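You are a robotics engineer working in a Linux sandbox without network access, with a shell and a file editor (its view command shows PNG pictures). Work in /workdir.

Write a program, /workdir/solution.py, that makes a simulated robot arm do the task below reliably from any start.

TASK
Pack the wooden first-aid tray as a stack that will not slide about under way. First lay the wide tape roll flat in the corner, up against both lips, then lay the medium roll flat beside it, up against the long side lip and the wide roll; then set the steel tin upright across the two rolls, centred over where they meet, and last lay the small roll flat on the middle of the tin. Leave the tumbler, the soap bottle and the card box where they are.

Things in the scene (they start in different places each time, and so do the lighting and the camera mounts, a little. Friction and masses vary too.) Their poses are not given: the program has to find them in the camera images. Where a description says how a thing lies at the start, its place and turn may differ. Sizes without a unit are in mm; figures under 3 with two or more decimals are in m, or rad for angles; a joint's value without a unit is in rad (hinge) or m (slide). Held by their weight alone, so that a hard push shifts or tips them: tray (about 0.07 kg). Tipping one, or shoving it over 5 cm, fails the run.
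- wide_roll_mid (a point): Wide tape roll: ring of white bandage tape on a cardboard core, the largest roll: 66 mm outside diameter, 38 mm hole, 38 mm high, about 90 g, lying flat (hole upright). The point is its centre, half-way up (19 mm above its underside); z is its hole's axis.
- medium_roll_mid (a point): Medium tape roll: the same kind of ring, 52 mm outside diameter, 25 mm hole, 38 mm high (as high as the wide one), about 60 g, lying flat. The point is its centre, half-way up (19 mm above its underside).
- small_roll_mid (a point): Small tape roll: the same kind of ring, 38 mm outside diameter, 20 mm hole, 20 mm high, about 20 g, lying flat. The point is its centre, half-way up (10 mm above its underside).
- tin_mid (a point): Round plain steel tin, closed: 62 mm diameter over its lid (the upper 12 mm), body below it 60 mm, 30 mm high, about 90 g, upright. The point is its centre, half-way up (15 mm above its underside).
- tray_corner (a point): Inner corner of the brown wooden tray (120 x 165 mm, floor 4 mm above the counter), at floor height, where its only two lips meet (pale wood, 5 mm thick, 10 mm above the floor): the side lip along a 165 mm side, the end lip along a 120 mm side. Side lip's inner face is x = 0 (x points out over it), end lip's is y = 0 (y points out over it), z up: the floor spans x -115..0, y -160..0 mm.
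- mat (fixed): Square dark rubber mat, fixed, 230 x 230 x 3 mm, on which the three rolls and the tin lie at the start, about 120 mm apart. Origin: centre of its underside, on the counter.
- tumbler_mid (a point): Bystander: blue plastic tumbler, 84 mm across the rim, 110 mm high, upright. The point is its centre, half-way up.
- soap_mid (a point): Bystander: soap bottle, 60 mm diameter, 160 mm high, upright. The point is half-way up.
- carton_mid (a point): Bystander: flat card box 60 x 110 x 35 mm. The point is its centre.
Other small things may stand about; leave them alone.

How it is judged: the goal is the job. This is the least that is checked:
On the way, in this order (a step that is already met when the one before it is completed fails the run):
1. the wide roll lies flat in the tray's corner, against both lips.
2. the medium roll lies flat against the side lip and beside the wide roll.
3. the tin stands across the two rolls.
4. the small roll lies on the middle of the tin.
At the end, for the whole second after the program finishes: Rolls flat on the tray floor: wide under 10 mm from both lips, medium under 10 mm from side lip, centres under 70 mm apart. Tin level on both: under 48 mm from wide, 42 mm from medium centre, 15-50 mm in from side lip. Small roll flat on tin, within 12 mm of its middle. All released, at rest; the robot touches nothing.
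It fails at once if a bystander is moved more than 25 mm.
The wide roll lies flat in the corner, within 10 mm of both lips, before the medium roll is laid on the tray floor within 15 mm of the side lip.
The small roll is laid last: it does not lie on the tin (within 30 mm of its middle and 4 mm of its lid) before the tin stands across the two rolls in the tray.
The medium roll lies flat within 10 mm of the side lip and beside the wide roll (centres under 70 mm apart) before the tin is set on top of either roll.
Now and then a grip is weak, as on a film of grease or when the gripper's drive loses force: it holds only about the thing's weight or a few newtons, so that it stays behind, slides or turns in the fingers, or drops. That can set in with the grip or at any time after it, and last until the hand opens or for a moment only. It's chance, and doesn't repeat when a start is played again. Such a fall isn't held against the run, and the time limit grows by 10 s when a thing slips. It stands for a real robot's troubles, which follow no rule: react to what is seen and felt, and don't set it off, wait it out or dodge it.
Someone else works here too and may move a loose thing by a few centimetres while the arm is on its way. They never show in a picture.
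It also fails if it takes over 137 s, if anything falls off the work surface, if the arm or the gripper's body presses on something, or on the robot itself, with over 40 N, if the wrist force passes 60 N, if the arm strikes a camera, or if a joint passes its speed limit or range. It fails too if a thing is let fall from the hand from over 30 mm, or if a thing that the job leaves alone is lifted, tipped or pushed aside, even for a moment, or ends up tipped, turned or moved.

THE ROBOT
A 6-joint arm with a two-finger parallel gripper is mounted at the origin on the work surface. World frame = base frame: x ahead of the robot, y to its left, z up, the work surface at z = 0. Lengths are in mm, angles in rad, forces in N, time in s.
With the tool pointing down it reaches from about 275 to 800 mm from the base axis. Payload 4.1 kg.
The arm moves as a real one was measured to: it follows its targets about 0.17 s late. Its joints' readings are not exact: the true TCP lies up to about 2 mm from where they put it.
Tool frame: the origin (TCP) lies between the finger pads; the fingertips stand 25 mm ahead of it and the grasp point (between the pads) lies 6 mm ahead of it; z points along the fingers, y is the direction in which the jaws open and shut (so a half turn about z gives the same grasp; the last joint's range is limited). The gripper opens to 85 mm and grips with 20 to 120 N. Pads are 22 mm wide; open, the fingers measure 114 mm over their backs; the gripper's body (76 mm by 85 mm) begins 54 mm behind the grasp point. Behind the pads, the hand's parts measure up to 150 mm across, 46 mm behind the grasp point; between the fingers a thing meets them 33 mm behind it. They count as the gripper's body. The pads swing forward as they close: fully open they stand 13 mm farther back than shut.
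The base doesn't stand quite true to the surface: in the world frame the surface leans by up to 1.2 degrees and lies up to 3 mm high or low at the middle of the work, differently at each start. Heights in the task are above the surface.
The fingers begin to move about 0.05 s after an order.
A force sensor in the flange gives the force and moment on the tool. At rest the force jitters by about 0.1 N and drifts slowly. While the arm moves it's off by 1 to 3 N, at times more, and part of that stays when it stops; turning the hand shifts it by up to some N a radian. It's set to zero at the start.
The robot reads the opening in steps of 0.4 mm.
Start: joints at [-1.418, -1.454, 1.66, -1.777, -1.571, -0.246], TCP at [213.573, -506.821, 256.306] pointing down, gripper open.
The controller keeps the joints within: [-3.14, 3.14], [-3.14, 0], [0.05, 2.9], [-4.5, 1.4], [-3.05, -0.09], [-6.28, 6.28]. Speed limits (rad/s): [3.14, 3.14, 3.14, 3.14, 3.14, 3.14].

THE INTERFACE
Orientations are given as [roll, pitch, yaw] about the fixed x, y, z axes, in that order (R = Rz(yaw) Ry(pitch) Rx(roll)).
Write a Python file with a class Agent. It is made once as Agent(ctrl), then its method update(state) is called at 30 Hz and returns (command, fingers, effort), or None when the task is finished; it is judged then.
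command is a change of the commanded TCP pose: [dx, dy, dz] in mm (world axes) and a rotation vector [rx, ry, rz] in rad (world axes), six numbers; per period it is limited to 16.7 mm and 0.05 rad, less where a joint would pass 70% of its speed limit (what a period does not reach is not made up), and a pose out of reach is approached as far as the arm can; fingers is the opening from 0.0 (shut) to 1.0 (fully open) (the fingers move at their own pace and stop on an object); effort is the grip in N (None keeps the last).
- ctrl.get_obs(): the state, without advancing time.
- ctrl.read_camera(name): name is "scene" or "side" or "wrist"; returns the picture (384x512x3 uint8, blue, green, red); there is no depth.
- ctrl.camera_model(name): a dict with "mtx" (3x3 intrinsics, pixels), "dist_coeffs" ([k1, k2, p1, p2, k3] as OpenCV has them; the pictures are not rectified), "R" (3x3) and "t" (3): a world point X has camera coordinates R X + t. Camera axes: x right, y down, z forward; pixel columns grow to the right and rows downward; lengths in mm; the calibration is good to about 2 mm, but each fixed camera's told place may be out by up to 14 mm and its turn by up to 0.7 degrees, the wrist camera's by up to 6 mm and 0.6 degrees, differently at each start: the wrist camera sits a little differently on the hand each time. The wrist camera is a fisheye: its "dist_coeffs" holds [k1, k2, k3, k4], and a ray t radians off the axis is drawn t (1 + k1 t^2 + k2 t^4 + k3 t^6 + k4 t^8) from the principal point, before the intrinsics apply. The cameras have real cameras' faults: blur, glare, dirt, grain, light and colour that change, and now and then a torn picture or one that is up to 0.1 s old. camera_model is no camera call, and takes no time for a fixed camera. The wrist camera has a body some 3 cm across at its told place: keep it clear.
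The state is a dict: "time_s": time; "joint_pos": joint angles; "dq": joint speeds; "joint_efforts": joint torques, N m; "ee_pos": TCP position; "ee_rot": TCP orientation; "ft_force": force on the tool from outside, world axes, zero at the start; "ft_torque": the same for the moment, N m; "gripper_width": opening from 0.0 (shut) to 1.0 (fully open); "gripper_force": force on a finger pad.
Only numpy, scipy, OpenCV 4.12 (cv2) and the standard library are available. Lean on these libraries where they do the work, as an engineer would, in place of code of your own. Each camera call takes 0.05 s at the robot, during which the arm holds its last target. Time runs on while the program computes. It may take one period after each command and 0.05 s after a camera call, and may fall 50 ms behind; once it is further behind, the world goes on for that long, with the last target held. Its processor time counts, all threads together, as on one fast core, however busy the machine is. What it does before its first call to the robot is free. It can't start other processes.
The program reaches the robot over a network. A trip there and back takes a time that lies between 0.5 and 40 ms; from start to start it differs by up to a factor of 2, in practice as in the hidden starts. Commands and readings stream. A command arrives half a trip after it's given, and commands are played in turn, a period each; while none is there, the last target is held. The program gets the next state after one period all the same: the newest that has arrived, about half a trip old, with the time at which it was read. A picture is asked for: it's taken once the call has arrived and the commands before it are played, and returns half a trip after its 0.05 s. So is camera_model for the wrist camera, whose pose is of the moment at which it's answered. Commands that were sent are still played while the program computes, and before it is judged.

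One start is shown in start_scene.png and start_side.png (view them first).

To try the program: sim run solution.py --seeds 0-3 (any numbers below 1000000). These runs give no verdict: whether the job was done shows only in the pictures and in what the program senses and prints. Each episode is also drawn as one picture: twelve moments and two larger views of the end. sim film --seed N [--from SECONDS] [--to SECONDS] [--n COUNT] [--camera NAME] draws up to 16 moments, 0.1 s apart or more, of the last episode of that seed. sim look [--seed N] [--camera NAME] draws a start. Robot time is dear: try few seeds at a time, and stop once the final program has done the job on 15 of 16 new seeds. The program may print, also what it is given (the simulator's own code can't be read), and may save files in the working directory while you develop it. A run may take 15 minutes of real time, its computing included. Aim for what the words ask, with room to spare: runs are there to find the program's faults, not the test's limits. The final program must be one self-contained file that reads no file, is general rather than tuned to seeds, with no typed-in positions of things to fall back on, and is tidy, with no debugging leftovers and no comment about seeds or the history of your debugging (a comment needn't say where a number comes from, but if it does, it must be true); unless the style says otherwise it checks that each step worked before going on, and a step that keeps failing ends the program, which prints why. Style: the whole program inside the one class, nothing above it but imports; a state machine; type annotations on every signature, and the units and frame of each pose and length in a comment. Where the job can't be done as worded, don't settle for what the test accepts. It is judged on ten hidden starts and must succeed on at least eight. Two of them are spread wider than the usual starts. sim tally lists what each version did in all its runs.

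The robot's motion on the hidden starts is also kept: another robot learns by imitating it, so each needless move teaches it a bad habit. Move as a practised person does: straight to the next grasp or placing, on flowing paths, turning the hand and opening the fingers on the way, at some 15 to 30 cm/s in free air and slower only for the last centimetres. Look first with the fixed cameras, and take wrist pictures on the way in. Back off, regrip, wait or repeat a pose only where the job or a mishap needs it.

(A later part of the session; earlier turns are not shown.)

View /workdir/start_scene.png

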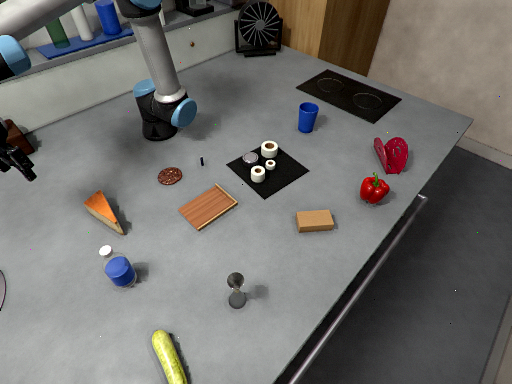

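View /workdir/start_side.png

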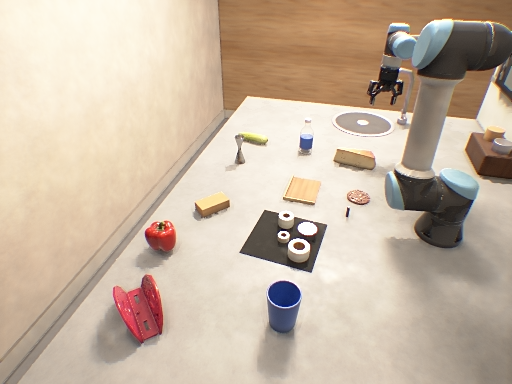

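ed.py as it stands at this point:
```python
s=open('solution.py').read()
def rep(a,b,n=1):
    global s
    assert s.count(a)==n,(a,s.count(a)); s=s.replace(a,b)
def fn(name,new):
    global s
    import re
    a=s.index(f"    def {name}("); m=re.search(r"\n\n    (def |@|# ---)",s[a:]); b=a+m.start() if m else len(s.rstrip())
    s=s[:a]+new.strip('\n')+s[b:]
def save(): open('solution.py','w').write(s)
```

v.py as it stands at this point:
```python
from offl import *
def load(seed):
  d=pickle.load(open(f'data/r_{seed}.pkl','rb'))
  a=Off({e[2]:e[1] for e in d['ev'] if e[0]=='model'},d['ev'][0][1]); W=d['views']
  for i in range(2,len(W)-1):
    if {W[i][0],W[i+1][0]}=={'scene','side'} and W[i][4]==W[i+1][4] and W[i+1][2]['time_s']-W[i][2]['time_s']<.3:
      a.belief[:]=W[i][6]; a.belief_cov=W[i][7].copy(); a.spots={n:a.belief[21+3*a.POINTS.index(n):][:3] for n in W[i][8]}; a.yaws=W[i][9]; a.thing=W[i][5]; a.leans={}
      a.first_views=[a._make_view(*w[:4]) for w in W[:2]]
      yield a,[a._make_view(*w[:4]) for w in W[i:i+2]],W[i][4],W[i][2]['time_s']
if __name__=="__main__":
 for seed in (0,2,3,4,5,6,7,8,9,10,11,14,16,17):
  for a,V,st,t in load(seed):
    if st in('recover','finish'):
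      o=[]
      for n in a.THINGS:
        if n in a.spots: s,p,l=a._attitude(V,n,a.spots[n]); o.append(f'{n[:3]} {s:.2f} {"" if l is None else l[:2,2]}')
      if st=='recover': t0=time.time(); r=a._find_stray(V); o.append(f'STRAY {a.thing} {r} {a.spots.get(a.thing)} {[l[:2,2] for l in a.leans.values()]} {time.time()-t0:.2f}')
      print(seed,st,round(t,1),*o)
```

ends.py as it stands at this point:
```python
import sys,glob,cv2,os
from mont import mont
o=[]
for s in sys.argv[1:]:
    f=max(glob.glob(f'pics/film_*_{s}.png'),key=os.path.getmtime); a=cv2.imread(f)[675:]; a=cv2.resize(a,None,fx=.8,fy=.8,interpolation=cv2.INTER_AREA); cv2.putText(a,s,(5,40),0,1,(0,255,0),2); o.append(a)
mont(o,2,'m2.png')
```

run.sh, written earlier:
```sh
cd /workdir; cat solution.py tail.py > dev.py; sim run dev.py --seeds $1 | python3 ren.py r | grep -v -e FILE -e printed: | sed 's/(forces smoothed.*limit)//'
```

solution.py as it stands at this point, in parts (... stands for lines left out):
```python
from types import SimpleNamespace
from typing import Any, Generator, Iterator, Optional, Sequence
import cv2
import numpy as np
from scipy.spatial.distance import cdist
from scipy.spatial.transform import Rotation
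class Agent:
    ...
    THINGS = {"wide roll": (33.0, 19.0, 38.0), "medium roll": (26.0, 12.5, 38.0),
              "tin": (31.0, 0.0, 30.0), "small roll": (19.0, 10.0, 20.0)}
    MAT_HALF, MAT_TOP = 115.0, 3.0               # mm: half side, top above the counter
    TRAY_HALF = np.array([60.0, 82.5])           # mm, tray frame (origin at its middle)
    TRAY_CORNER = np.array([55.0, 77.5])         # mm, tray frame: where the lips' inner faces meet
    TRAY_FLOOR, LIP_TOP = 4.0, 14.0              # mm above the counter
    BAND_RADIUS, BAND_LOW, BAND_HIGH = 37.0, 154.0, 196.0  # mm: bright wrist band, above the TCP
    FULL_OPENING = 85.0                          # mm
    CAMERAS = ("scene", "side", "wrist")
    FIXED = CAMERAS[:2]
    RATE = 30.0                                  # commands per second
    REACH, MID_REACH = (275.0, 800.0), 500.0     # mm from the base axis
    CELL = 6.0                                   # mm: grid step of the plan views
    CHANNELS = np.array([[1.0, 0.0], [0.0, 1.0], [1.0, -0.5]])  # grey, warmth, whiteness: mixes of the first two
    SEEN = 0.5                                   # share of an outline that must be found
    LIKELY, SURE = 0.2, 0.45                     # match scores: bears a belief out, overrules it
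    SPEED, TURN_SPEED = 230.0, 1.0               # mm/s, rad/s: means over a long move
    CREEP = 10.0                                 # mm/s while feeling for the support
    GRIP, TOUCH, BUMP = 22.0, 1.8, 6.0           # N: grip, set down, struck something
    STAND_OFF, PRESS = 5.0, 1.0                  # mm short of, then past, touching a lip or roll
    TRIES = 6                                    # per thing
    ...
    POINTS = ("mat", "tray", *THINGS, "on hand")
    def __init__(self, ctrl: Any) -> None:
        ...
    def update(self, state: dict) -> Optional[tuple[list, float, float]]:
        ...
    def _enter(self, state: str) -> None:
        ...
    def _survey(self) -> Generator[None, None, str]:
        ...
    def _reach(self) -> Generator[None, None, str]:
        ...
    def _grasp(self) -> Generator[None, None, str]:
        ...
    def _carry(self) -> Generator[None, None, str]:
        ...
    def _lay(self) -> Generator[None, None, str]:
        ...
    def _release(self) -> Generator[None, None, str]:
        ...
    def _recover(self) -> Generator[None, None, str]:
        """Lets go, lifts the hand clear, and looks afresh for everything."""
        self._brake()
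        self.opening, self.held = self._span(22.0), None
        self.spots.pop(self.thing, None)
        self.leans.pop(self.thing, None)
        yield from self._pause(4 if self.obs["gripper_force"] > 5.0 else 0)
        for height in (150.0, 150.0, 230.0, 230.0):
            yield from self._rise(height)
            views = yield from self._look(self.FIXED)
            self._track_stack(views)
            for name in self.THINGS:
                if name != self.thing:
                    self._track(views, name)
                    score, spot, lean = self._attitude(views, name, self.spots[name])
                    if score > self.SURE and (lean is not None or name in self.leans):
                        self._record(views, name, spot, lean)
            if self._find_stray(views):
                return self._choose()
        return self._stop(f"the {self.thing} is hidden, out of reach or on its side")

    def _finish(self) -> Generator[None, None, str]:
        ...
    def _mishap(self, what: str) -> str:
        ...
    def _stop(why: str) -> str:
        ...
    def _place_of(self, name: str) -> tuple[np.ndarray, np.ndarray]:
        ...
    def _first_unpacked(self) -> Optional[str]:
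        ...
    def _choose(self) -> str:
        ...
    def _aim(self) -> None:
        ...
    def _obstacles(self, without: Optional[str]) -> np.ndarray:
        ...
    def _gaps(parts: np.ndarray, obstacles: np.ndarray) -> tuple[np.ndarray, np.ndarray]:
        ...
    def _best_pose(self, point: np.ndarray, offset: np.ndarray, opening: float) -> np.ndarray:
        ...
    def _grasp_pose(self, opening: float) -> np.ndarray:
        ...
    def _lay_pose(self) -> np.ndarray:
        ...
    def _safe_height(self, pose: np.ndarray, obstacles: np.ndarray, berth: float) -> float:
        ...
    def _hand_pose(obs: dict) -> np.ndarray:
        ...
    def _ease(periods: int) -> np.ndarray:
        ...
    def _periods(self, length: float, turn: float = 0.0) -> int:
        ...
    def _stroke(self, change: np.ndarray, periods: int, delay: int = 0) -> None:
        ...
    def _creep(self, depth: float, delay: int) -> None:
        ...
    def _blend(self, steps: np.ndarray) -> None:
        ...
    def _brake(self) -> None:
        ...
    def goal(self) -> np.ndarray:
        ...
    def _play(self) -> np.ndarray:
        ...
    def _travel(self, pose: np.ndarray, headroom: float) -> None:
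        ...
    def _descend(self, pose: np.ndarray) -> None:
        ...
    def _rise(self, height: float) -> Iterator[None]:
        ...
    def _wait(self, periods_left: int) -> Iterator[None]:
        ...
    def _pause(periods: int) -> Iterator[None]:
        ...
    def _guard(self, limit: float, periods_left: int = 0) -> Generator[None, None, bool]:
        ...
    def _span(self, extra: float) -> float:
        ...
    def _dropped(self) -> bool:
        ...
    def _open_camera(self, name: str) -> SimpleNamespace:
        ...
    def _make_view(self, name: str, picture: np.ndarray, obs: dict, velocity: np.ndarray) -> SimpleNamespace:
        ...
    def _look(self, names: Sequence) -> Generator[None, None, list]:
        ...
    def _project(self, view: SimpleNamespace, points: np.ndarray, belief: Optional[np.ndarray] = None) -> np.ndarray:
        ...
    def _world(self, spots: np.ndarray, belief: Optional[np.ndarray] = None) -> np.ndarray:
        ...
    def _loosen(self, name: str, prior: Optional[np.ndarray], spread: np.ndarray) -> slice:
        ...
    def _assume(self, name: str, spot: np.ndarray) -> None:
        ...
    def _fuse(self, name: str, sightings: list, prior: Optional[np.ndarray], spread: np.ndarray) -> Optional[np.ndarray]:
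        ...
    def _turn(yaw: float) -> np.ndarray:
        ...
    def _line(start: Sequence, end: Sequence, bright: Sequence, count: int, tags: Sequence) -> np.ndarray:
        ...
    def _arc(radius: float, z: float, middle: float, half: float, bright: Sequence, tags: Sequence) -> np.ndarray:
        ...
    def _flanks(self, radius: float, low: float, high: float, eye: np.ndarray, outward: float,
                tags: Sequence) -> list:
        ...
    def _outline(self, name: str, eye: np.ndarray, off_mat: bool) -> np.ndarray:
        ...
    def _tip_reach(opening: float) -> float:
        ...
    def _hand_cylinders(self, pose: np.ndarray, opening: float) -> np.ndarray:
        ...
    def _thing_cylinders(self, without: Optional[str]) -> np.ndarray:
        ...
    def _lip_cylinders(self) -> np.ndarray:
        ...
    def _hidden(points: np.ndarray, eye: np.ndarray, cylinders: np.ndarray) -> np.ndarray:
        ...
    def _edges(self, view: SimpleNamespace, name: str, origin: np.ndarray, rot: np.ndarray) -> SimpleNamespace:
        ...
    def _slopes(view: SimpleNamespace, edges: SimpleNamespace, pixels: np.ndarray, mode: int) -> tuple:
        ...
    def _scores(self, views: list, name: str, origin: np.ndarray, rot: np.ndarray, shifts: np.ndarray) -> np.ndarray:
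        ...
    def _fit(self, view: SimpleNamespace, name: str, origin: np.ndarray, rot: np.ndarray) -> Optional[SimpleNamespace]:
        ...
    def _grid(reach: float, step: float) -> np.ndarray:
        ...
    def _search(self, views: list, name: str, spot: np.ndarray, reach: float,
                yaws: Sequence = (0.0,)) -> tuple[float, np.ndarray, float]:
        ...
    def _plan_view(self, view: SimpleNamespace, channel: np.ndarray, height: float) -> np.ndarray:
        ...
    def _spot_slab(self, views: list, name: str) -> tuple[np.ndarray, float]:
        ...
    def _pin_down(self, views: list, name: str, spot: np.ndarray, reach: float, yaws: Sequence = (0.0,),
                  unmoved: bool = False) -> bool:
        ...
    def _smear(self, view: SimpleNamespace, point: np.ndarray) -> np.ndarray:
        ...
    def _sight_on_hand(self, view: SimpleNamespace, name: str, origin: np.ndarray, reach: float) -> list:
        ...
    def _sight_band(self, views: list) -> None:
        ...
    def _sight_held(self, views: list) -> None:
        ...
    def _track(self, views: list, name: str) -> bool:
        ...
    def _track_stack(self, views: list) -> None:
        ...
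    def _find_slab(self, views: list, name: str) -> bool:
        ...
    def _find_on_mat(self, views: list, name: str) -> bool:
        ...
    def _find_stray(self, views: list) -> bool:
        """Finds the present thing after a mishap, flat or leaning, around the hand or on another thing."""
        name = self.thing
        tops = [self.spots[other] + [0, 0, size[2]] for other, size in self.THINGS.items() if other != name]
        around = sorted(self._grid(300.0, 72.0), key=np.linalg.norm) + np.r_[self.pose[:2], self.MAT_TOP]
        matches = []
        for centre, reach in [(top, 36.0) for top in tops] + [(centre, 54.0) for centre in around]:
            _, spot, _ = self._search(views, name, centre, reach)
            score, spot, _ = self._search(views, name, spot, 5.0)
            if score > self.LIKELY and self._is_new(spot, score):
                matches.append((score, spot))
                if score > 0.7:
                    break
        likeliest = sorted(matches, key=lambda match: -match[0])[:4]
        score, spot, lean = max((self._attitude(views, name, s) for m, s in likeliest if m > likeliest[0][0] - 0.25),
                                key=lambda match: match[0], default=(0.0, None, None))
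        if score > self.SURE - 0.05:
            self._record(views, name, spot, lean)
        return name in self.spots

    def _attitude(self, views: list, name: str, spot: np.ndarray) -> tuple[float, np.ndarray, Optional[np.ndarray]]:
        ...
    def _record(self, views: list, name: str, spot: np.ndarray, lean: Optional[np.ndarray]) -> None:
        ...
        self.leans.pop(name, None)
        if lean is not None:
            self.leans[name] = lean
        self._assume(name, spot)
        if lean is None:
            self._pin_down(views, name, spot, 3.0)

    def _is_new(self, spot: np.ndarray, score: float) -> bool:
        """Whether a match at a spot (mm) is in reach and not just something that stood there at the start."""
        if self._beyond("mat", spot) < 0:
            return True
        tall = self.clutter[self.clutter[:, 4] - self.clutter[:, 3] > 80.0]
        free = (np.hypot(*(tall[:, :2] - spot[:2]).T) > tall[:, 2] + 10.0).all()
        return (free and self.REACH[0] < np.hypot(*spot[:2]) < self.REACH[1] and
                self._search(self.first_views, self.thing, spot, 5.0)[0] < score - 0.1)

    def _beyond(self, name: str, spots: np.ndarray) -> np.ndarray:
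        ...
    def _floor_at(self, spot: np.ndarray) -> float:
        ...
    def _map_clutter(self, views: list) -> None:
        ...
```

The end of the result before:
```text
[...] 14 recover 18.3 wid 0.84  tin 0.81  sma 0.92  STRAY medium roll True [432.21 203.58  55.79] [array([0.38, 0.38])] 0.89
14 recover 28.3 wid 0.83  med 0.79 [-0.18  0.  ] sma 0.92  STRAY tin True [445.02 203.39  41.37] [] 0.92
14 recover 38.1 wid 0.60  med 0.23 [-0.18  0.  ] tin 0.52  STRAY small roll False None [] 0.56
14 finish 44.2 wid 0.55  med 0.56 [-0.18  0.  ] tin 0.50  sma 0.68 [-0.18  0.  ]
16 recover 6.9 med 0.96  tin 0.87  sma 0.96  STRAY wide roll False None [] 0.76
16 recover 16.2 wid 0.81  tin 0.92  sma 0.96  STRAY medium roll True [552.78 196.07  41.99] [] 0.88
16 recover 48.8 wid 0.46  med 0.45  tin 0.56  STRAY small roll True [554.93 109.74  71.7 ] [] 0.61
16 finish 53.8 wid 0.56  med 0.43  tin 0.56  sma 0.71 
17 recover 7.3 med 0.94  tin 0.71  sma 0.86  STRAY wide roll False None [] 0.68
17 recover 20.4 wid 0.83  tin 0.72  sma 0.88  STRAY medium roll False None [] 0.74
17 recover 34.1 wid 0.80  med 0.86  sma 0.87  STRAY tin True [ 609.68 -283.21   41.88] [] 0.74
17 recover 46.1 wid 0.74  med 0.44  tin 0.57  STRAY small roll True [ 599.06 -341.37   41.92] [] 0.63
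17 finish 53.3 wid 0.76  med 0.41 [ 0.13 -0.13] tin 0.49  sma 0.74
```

```bash
cd /workdir; python3 - <<'E'
from ed import *
rep("""                if name != self.thing:
                    self._track(views, name)
                    score, spot, lean = self._attitude(views, name, self.spots[name])
                    if score > self.SURE and""","""                if name != self.thing and self._topmost(name) == name:
                    self._track(views, name)
                    score, spot, lean = self._attitude(views, name, self.spots[name])
                    if score > self.SURE + 0.1 and""")
fn("_choose",'''
    def _topmost(self, name: str) -> str:
        """The uppermost thing of those that lie on a thing, or that thing itself."""
        for other in sorted(self.THINGS.keys() & self.spots.keys(), key=lambda n: self.spots[n][2]):
            *apart, higher = self.spots[other] - self.spots[name]
            if higher > 18.0 and np.hypot(*apart) < self.THINGS[name][0] + self.THINGS[other][0] - 5.0:
                name = other
        return name

    def _choose(self) -> str:
        """Takes on the first thing that is not packed, or what lies on it; returns the next state."""
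        name = self._first_unpacked()
        if name is None:
            return "finish"
        self.thing = self._topmost(name)
        if self.tries[self.thing]:
            print(f"Picking up the {self.thing} again.")
        return "reach"
''');save()
E
cp v.py rl.py; cat > v.py <<'E'
from rl import *
for seed in map(int,sys.argv[1:]):
  for a,V,st,t in load(seed):
    if st=='recover':
      a.pose=V[0].hand; o=[]
      for n,z in a.THINGS.items():
        if n in a.spots: s,p,_=a._search(V,a.thing,a.spots[n]+[0,0,z[2]],36); o.append(f"on {n[:3]} {a._search(V,a.thing,p,5)[0]:.2f}/{a._attitude(V,a.thing,p)[0]:.2f}")
      t0=time.time(); r=a._find_stray(V); print(seed,round(t,1),a.thing,r,a.spots.get(a.thing),r and round(a._search(V,a.thing,a.spots[a.thing].copy(),3)[0],2),[l[:2,2] for l in a.leans.values()],f'{time.time()-t0:.2f}s',*o)
E
python3 v.py 5 14 16 17
```

```text
5 6.0 wide roll True [ 553.09 -101.93    3.04] 0.93 [] 0.12s on med 0.11/0.12 on tin 0.20/0.20 on sma 0.15/0.16
14 6.1 wide roll True [ 567.72 -205.56    3.  ] 0.92 [] 0.13s on med 0.14/0.14 on tin 0.21/0.21 on sma 0.08/0.08
14 18.3 medium roll True [496.92  78.24   8.65] 0.9 [array([-0.18,  0.  ])] 0.90s on wid 0.48/0.50 on tin 0.17/0.26 on sma 0.10/0.10
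14 28.3 tin True [501.26  12.69  -0.35] 0.62 [] 0.91s on wid 0.52/0.52 on med 0.37/0.37 on sma 0.27/0.27
14 38.1 small roll True [ 626.71 -156.08    2.96] 0.91 [] 0.15s on wid 0.16/0.19 on med 0.06/0.10 on tin 0.09/0.10
16 6.9 wide roll True [526.91  61.92   3.92] 0.76 [] 0.12s on med 0.12/0.14 on tin 0.18/0.19 on sma 0.07/0.07
16 16.2 medium roll True [597.98  25.28   9.16] 0.78 [array([ 0.35, -0.  ])] 0.88s on wid 0.34/0.45 on tin 0.20/0.31 on sma 0.22/0.27
16 48.8 small roll True [554.93 109.74  71.7 ] 0.66 [] 0.65s on wid 0.17/0.19 on med 0.39/0.39 on tin 0.64/0.64
17 7.3 wide roll True [527.28  72.91  -0.  ] 0.61 [] 0.92s on med 0.15/0.15 on tin 0.20/0.20 on sma 0.07/0.08
17 20.4 medium roll True [607.4  -49.9    0.18] 0.66 [] 0.81s on wid 0.25/0.34 on tin 0.17/0.18 on sma 0.12/0.12
17 34.1 tin True [518.41   2.65  -0.07] 0.75 [] 0.88s on wid 0.55/0.57 on med 0.42/0.50 on sma 0.23/0.23
17 46.1 small roll True [583.65 269.12   3.05] 0.87 [] 0.13s on wid 0.22/0.22 on med 0.44/0.44 on tin 0.16/0.16
```

```bash
cd /workdir; python3 - <<'E'
from ed import *
fn("_scores",'''
    def _agreement(self, view: SimpleNamespace, edges: SimpleNamespace, shifts: np.ndarray) -> np.ndarray:
        """How well (up to 1) the picture bears out each edge point [shift, point]; shifts in mm, world."""
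        if not len(edges.points):
            return np.zeros((len(shifts), 0))
        pixels = self._project(view, edges.points.astype(np.float32) + shifts[:, None].astype(np.float32))
        across, along = self._slopes(view, edges, pixels, cv2.INTER_LINEAR)
        right_way = np.where(edges.signed, np.maximum(across, 0), across)
        return np.maximum((right_way ** 2 - along ** 2) / (across ** 2 + along ** 2 + 1), -0.3)

    def _scores(self, views: list, name: str, origin: np.ndarray, rot: np.ndarray, shifts: np.ndarray) -> np.ndarray:
        """How well (up to 1) a shape's outline matches the views at each shift from origin (mm, world)."""
        outlines = [self._edges(view, name, origin, rot) for view in views]
        agreement = np.hstack([self._agreement(view, edges, shifts) for view, edges in zip(views, outlines)])
        return agreement.sum(1) / max(agreement.shape[1], 0.5 * sum(edges.total for edges in outlines))
''')
rep("self._is_new(spot, score):\n","self._is_new(spot, score) and self._is_solid(views, spot):\n")
rep("    def _is_new(",'''    def _is_solid(self, views: list, spot: np.ndarray) -> bool:
        """Whether the other things' edges are indeed gone where the present thing at a spot (mm) would hide them."""
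        (x, y, z), (radius, _, height) = self._world(spot), self.THINGS[self.thing]
        body, behind = np.array([[x, y, radius - 6.0, z, z + height - 3.0]]), []
        for view in views:
            for name in self.THINGS.keys() - {self.thing}:
                edges = self._edges(view, name, self._world(self.spots[name]), self.leans.get(name, np.eye(3)))
                behind.extend(self._agreement(view, edges, np.zeros((1, 3)))[0, self._hidden(edges.points, view.centre, body)])
        return len(behind) < 8 or np.mean(behind) < 0.5

    def _is_new(''')
save()
E
sed -i 's|/{a._attitude(V,a.thing,p)\[0\]:.2f}|/{a._is_solid(V,p)}|' v.py; python3 v.py 14 16 17; sed -i 's/s.left=6;/s.left=int(s.rng.choice([2,6,6]));/; s/print(.INJECT.,/print("INJECT",s.left,/' inject.py;  bash run.sh 13 inject.py | tee o.txt; grep -q Error o.txt || bash run.sh 18-21 inject.py;  python3 ends.py 13 18 19 20 21
```

View /workdir/m2.png

```text
14 6.1 wide roll True [ 567.72 -205.56    3.  ] 0.92 [] 0.14s on med 0.14/False on tin 0.21/False on sma 0.08/False
14 18.3 medium roll True [496.92  78.24   8.65] 0.9 [array([-0.18,  0.  ])] 0.81s on wid 0.48/False on tin 0.17/False on sma 0.10/False
14 28.3 tin True [501.26  12.69  -0.35] 0.62 [] 0.81s on wid 0.52/False on med 0.37/False on sma 0.27/False
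14 38.1 small roll True [ 626.71 -156.08    2.96] 0.91 [] 0.13s on wid 0.16/False on med 0.06/True on tin 0.09/True
16 6.9 wide roll True [526.91  61.92   3.92] 0.76 [] 0.11s on med 0.12/False on tin 0.18/False on sma 0.07/False
16 16.2 medium roll True [597.98  25.28   9.16] 0.78 [array([ 0.35, -0.  ])] 0.71s on wid 0.34/False on tin 0.20/True on sma 0.22/False
16 48.8 small roll True [554.93 109.74  71.7 ] 0.66 [] 0.68s on wid 0.17/False on med 0.39/False on tin 0.64/True
17 7.3 wide roll True [527.28  72.91  -0.  ] 0.61 [] 0.96s on med 0.15/False on tin 0.20/False on sma 0.07/False
17 20.4 medium roll True [607.4  -49.9    0.18] 0.66 [] 0.82s on wid 0.25/False on tin 0.17/False on sma 0.12/False
17 34.1 tin True [518.41   2.65  -0.07] 0.75 [] 0.85s on wid 0.55/False on med 0.42/False on sma 0.23/False
17 46.1 small roll True [583.65 269.12   3.05] 0.87 [] 0.16s on wid 0.22/False on med 0.44/False on tin 0.16/True
seed 13: ran (31.44 s, 3.54 s of it while the program computed)
  peaks : {'wrist_N': 17.03, 'joint_speed': 0.19}; upsets: ['tray was moved 32 mm at 5.8 s']
    INJECT 2 wide roll 7.5
    The wide roll touched down 24 mm high; setting it down on the mat for a fresh grip.
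    11.1 recover wide roll 
      found wide roll [ 529.3 -163.2    3. ] None
    Picking up the wide roll again.
    INJECT 6 medium roll 24.8
    The medium roll slipped from the fingers.
    25.1 recover medium roll 
    Stopped: the medium roll is hidden, out of reach or on its side.
    dz  0.1 weak [('med', 'carry'), ('wid', 'lay')]
    END {'wid': array([-32.6, -34.6,   4.2]), 'tin': array([  46.1, -403.8,    2.7]), 'sma': array([ 126.5, -385.1,    3.1])}
seed 13 drawn, picture: /workdir/pics/film_58_13.png
1 run
seed 18: ran (63.73 s, 4.83 s of it while the program computed)
  peaks : {'wrist_N': 11.5, 'joint_speed': 0.22}; upsets: ['tray was moved 35 mm at 6.0 s']
    INJECT 6 wide roll 6.1
    The wide roll slipped from the fingers.
    6.5 recover wide roll 
      found wide roll [535.5 -25.2   5.9] [ 7.2 -7.2]
    Picking up the wide roll again.
    13.6 recover wide roll 
      found wide roll [ 630.2 -299.     3. ] None
    Picking up the wide roll again.
    INJECT 6 medium roll 25.8
    The medium roll slipped from the fingers.
    26.1 recover medium roll 
      found medium roll [516.4 -21.9   9.2] [  0.  -20.1]
    Picking up the medium roll again.
    32.7 recover medium roll 
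      found medium roll [ 538.3 -253.1    3. ] None
    Picking up the medium roll again.
    INJECT 6 tin 44.1
    The tin slipped from the fingers.
    44.4 recover tin 
      found tin [593.2 -51.6   0. ] None
    Picking up the tin again.
    INJECT 6 small roll 54.8
    The small roll slipped from the fingers.
    55.2 recover small roll 
      found small roll [573.6 -95.5   0. ] None
    Picking up the small roll again.
    The tray is packed.
    dz  0.7 0.0 -0.6 -0.3 weak [('med', 'carry'), ('sma', 'carry'), ('tin', 'carry'), ('wid', 'carry')]
    END {'wid': array([-33.4, -34.8,   4.5]), 'med': array([-26.7, -92.1,   4. ]), 'tin': array([-30.1, -65.1,  42.5]), 'sma': array([-30.2, -65.3,  72.5])}
seed 19: ran (19.99 s, 3.7 s of it while the program computed)
  peaks : {'wrist_N': 53.37, 'joint_speed': 0.29}
    INJECT 6 wide roll 6.8
    The wide roll touched down 22 mm high; setting it down on the mat for a fresh grip.
    dz  weak [('wid', 'carry'), ('wid', 'lay')]
    END {'med': array([ 219. , -336.2,    3.1]), 'tin': array([ 120.9, -360.9,    2.7]), 'sma': array([  28.2, -279.1,    3. ])}
    The wide roll slipped from the fingers.
    7.3 recover wide roll 
      found wide roll [583.4 141.1   4. ] None
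    INJECT 6 medium roll 13.2
    The medium roll slipped from the fingers.
    13.5 recover medium roll 
    Stopped: the medium roll is hidden, out of reach or on its side.
    dz  weak [('med', 'carry'), ('wid', 'carry'), ('wid', 'lay')]
    END {'wid': array([-33.4, -32.9,   4. ]), 'tin': array([ 125.7, -363. ,    2.4]), 'sma': array([  29.2, -285.6,    3.2])}
seed 20: ran (63.71 s, 4.17 s of it while the program computed)
  peaks : {'wrist_N': 14.67, 'joint_speed': 0.21}; upsets: ['tray was moved 26 mm at 5.7 s']
    INJECT 6 wide roll 6.6
    The wide roll slipped from the fingers.
    6.9 recover wide roll 
      found wide roll [499.9 186.    9.9] [-10.2   0. ]
    Picking up the wide roll again.
    15.0 recover wide roll 
      found wide roll [ 530.4 -364.2    3. ] None
    Picking up the wide roll again.
    INJECT 2 medium roll 28.7
    The medium roll slipped from the fingers.
    29.0 recover medium roll 
      found medium roll [501.7 -17.8   0. ] None
    Picking up the medium roll again.
    INJECT 2 tin 40.5
    The tin slipped from the fingers.
    40.8 recover tin 
      found tin [ 425.  -144.6    0. ] None
    Picking up the tin again.
    INJECT 6 small roll 54.8
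    The small roll slipped from the fingers.
    55.2 recover small roll 
      found small roll [484.3  72.3   0. ] None
    Picking up the small roll again.
    The tray is packed.
    dz  0.5 -0.3 0.4 -0.2 weak [('med', 'carry'), ('sma', 'carry'), ('tin', 'carry'), ('tin', 'lay'), ('wid', 'carry')]
    END {'wid': array([-34.2, -34.1,   3.4]), 'med': array([-27.2, -90.9,   3.4]), 'tin': array([-29.2, -66.8,  40.6]), 'sma': array([-29.2, -66.5,  71.7])}
seed 21: ran (53.78 s, 2.9 s of it while the program computed)
  peaks : {'wrist_N': 26.9, 'joint_speed': 0.29}
    INJECT 2 wide roll 6.3
    The wide roll slipped from the fingers.
    6.5 recover wide roll 
      found wide roll [450.4  87.2   0. ] None
    Picking up the wide roll again.
    INJECT 6 medium roll 17.1
    The medium roll slipped from the fingers.
    17.5 recover medium roll 
      found medium roll [483.  104.8   0. ] None
    Picking up the medium roll again.
    INJECT 6 tin 29.6
    The tin slipped from the fingers.
    29.9 recover tin 
      found tin [425.  161.2   3. ] None
    Picking up the tin again.
    INJECT 6 small roll 42.3
    The small roll touched down 7 mm high; setting it down on the mat for a fresh grip.
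    45.4 recover small roll 
      found small roll [508.6 225.    3. ] None
    Picking up the small roll again.
    The tray is packed.
    dz  -0.6 -0.0 -0.8 1.0 weak [('med', 'carry'), ('sma', 'lay'), ('tin', 'carry'), ('wid', 'carry')]
    END {'wid': array([-33.2, -34.3,   2.9]), 'med': array([-26.8, -92.8,   3.4]), 'tin': array([-29.4, -66.9,  40.8]), 'sma': array([-28.4, -66.9,  71.4])}
seed 18 drawn, picture: /workdir/pics/film_62_18.png
seed 19 drawn, picture: /workdir/pics/film_62_19.png
seed 20 drawn, picture: /workdir/pics/film_62_20.png
seed 21 drawn, picture: /workdir/pics/film_62_21.png
4 run
```

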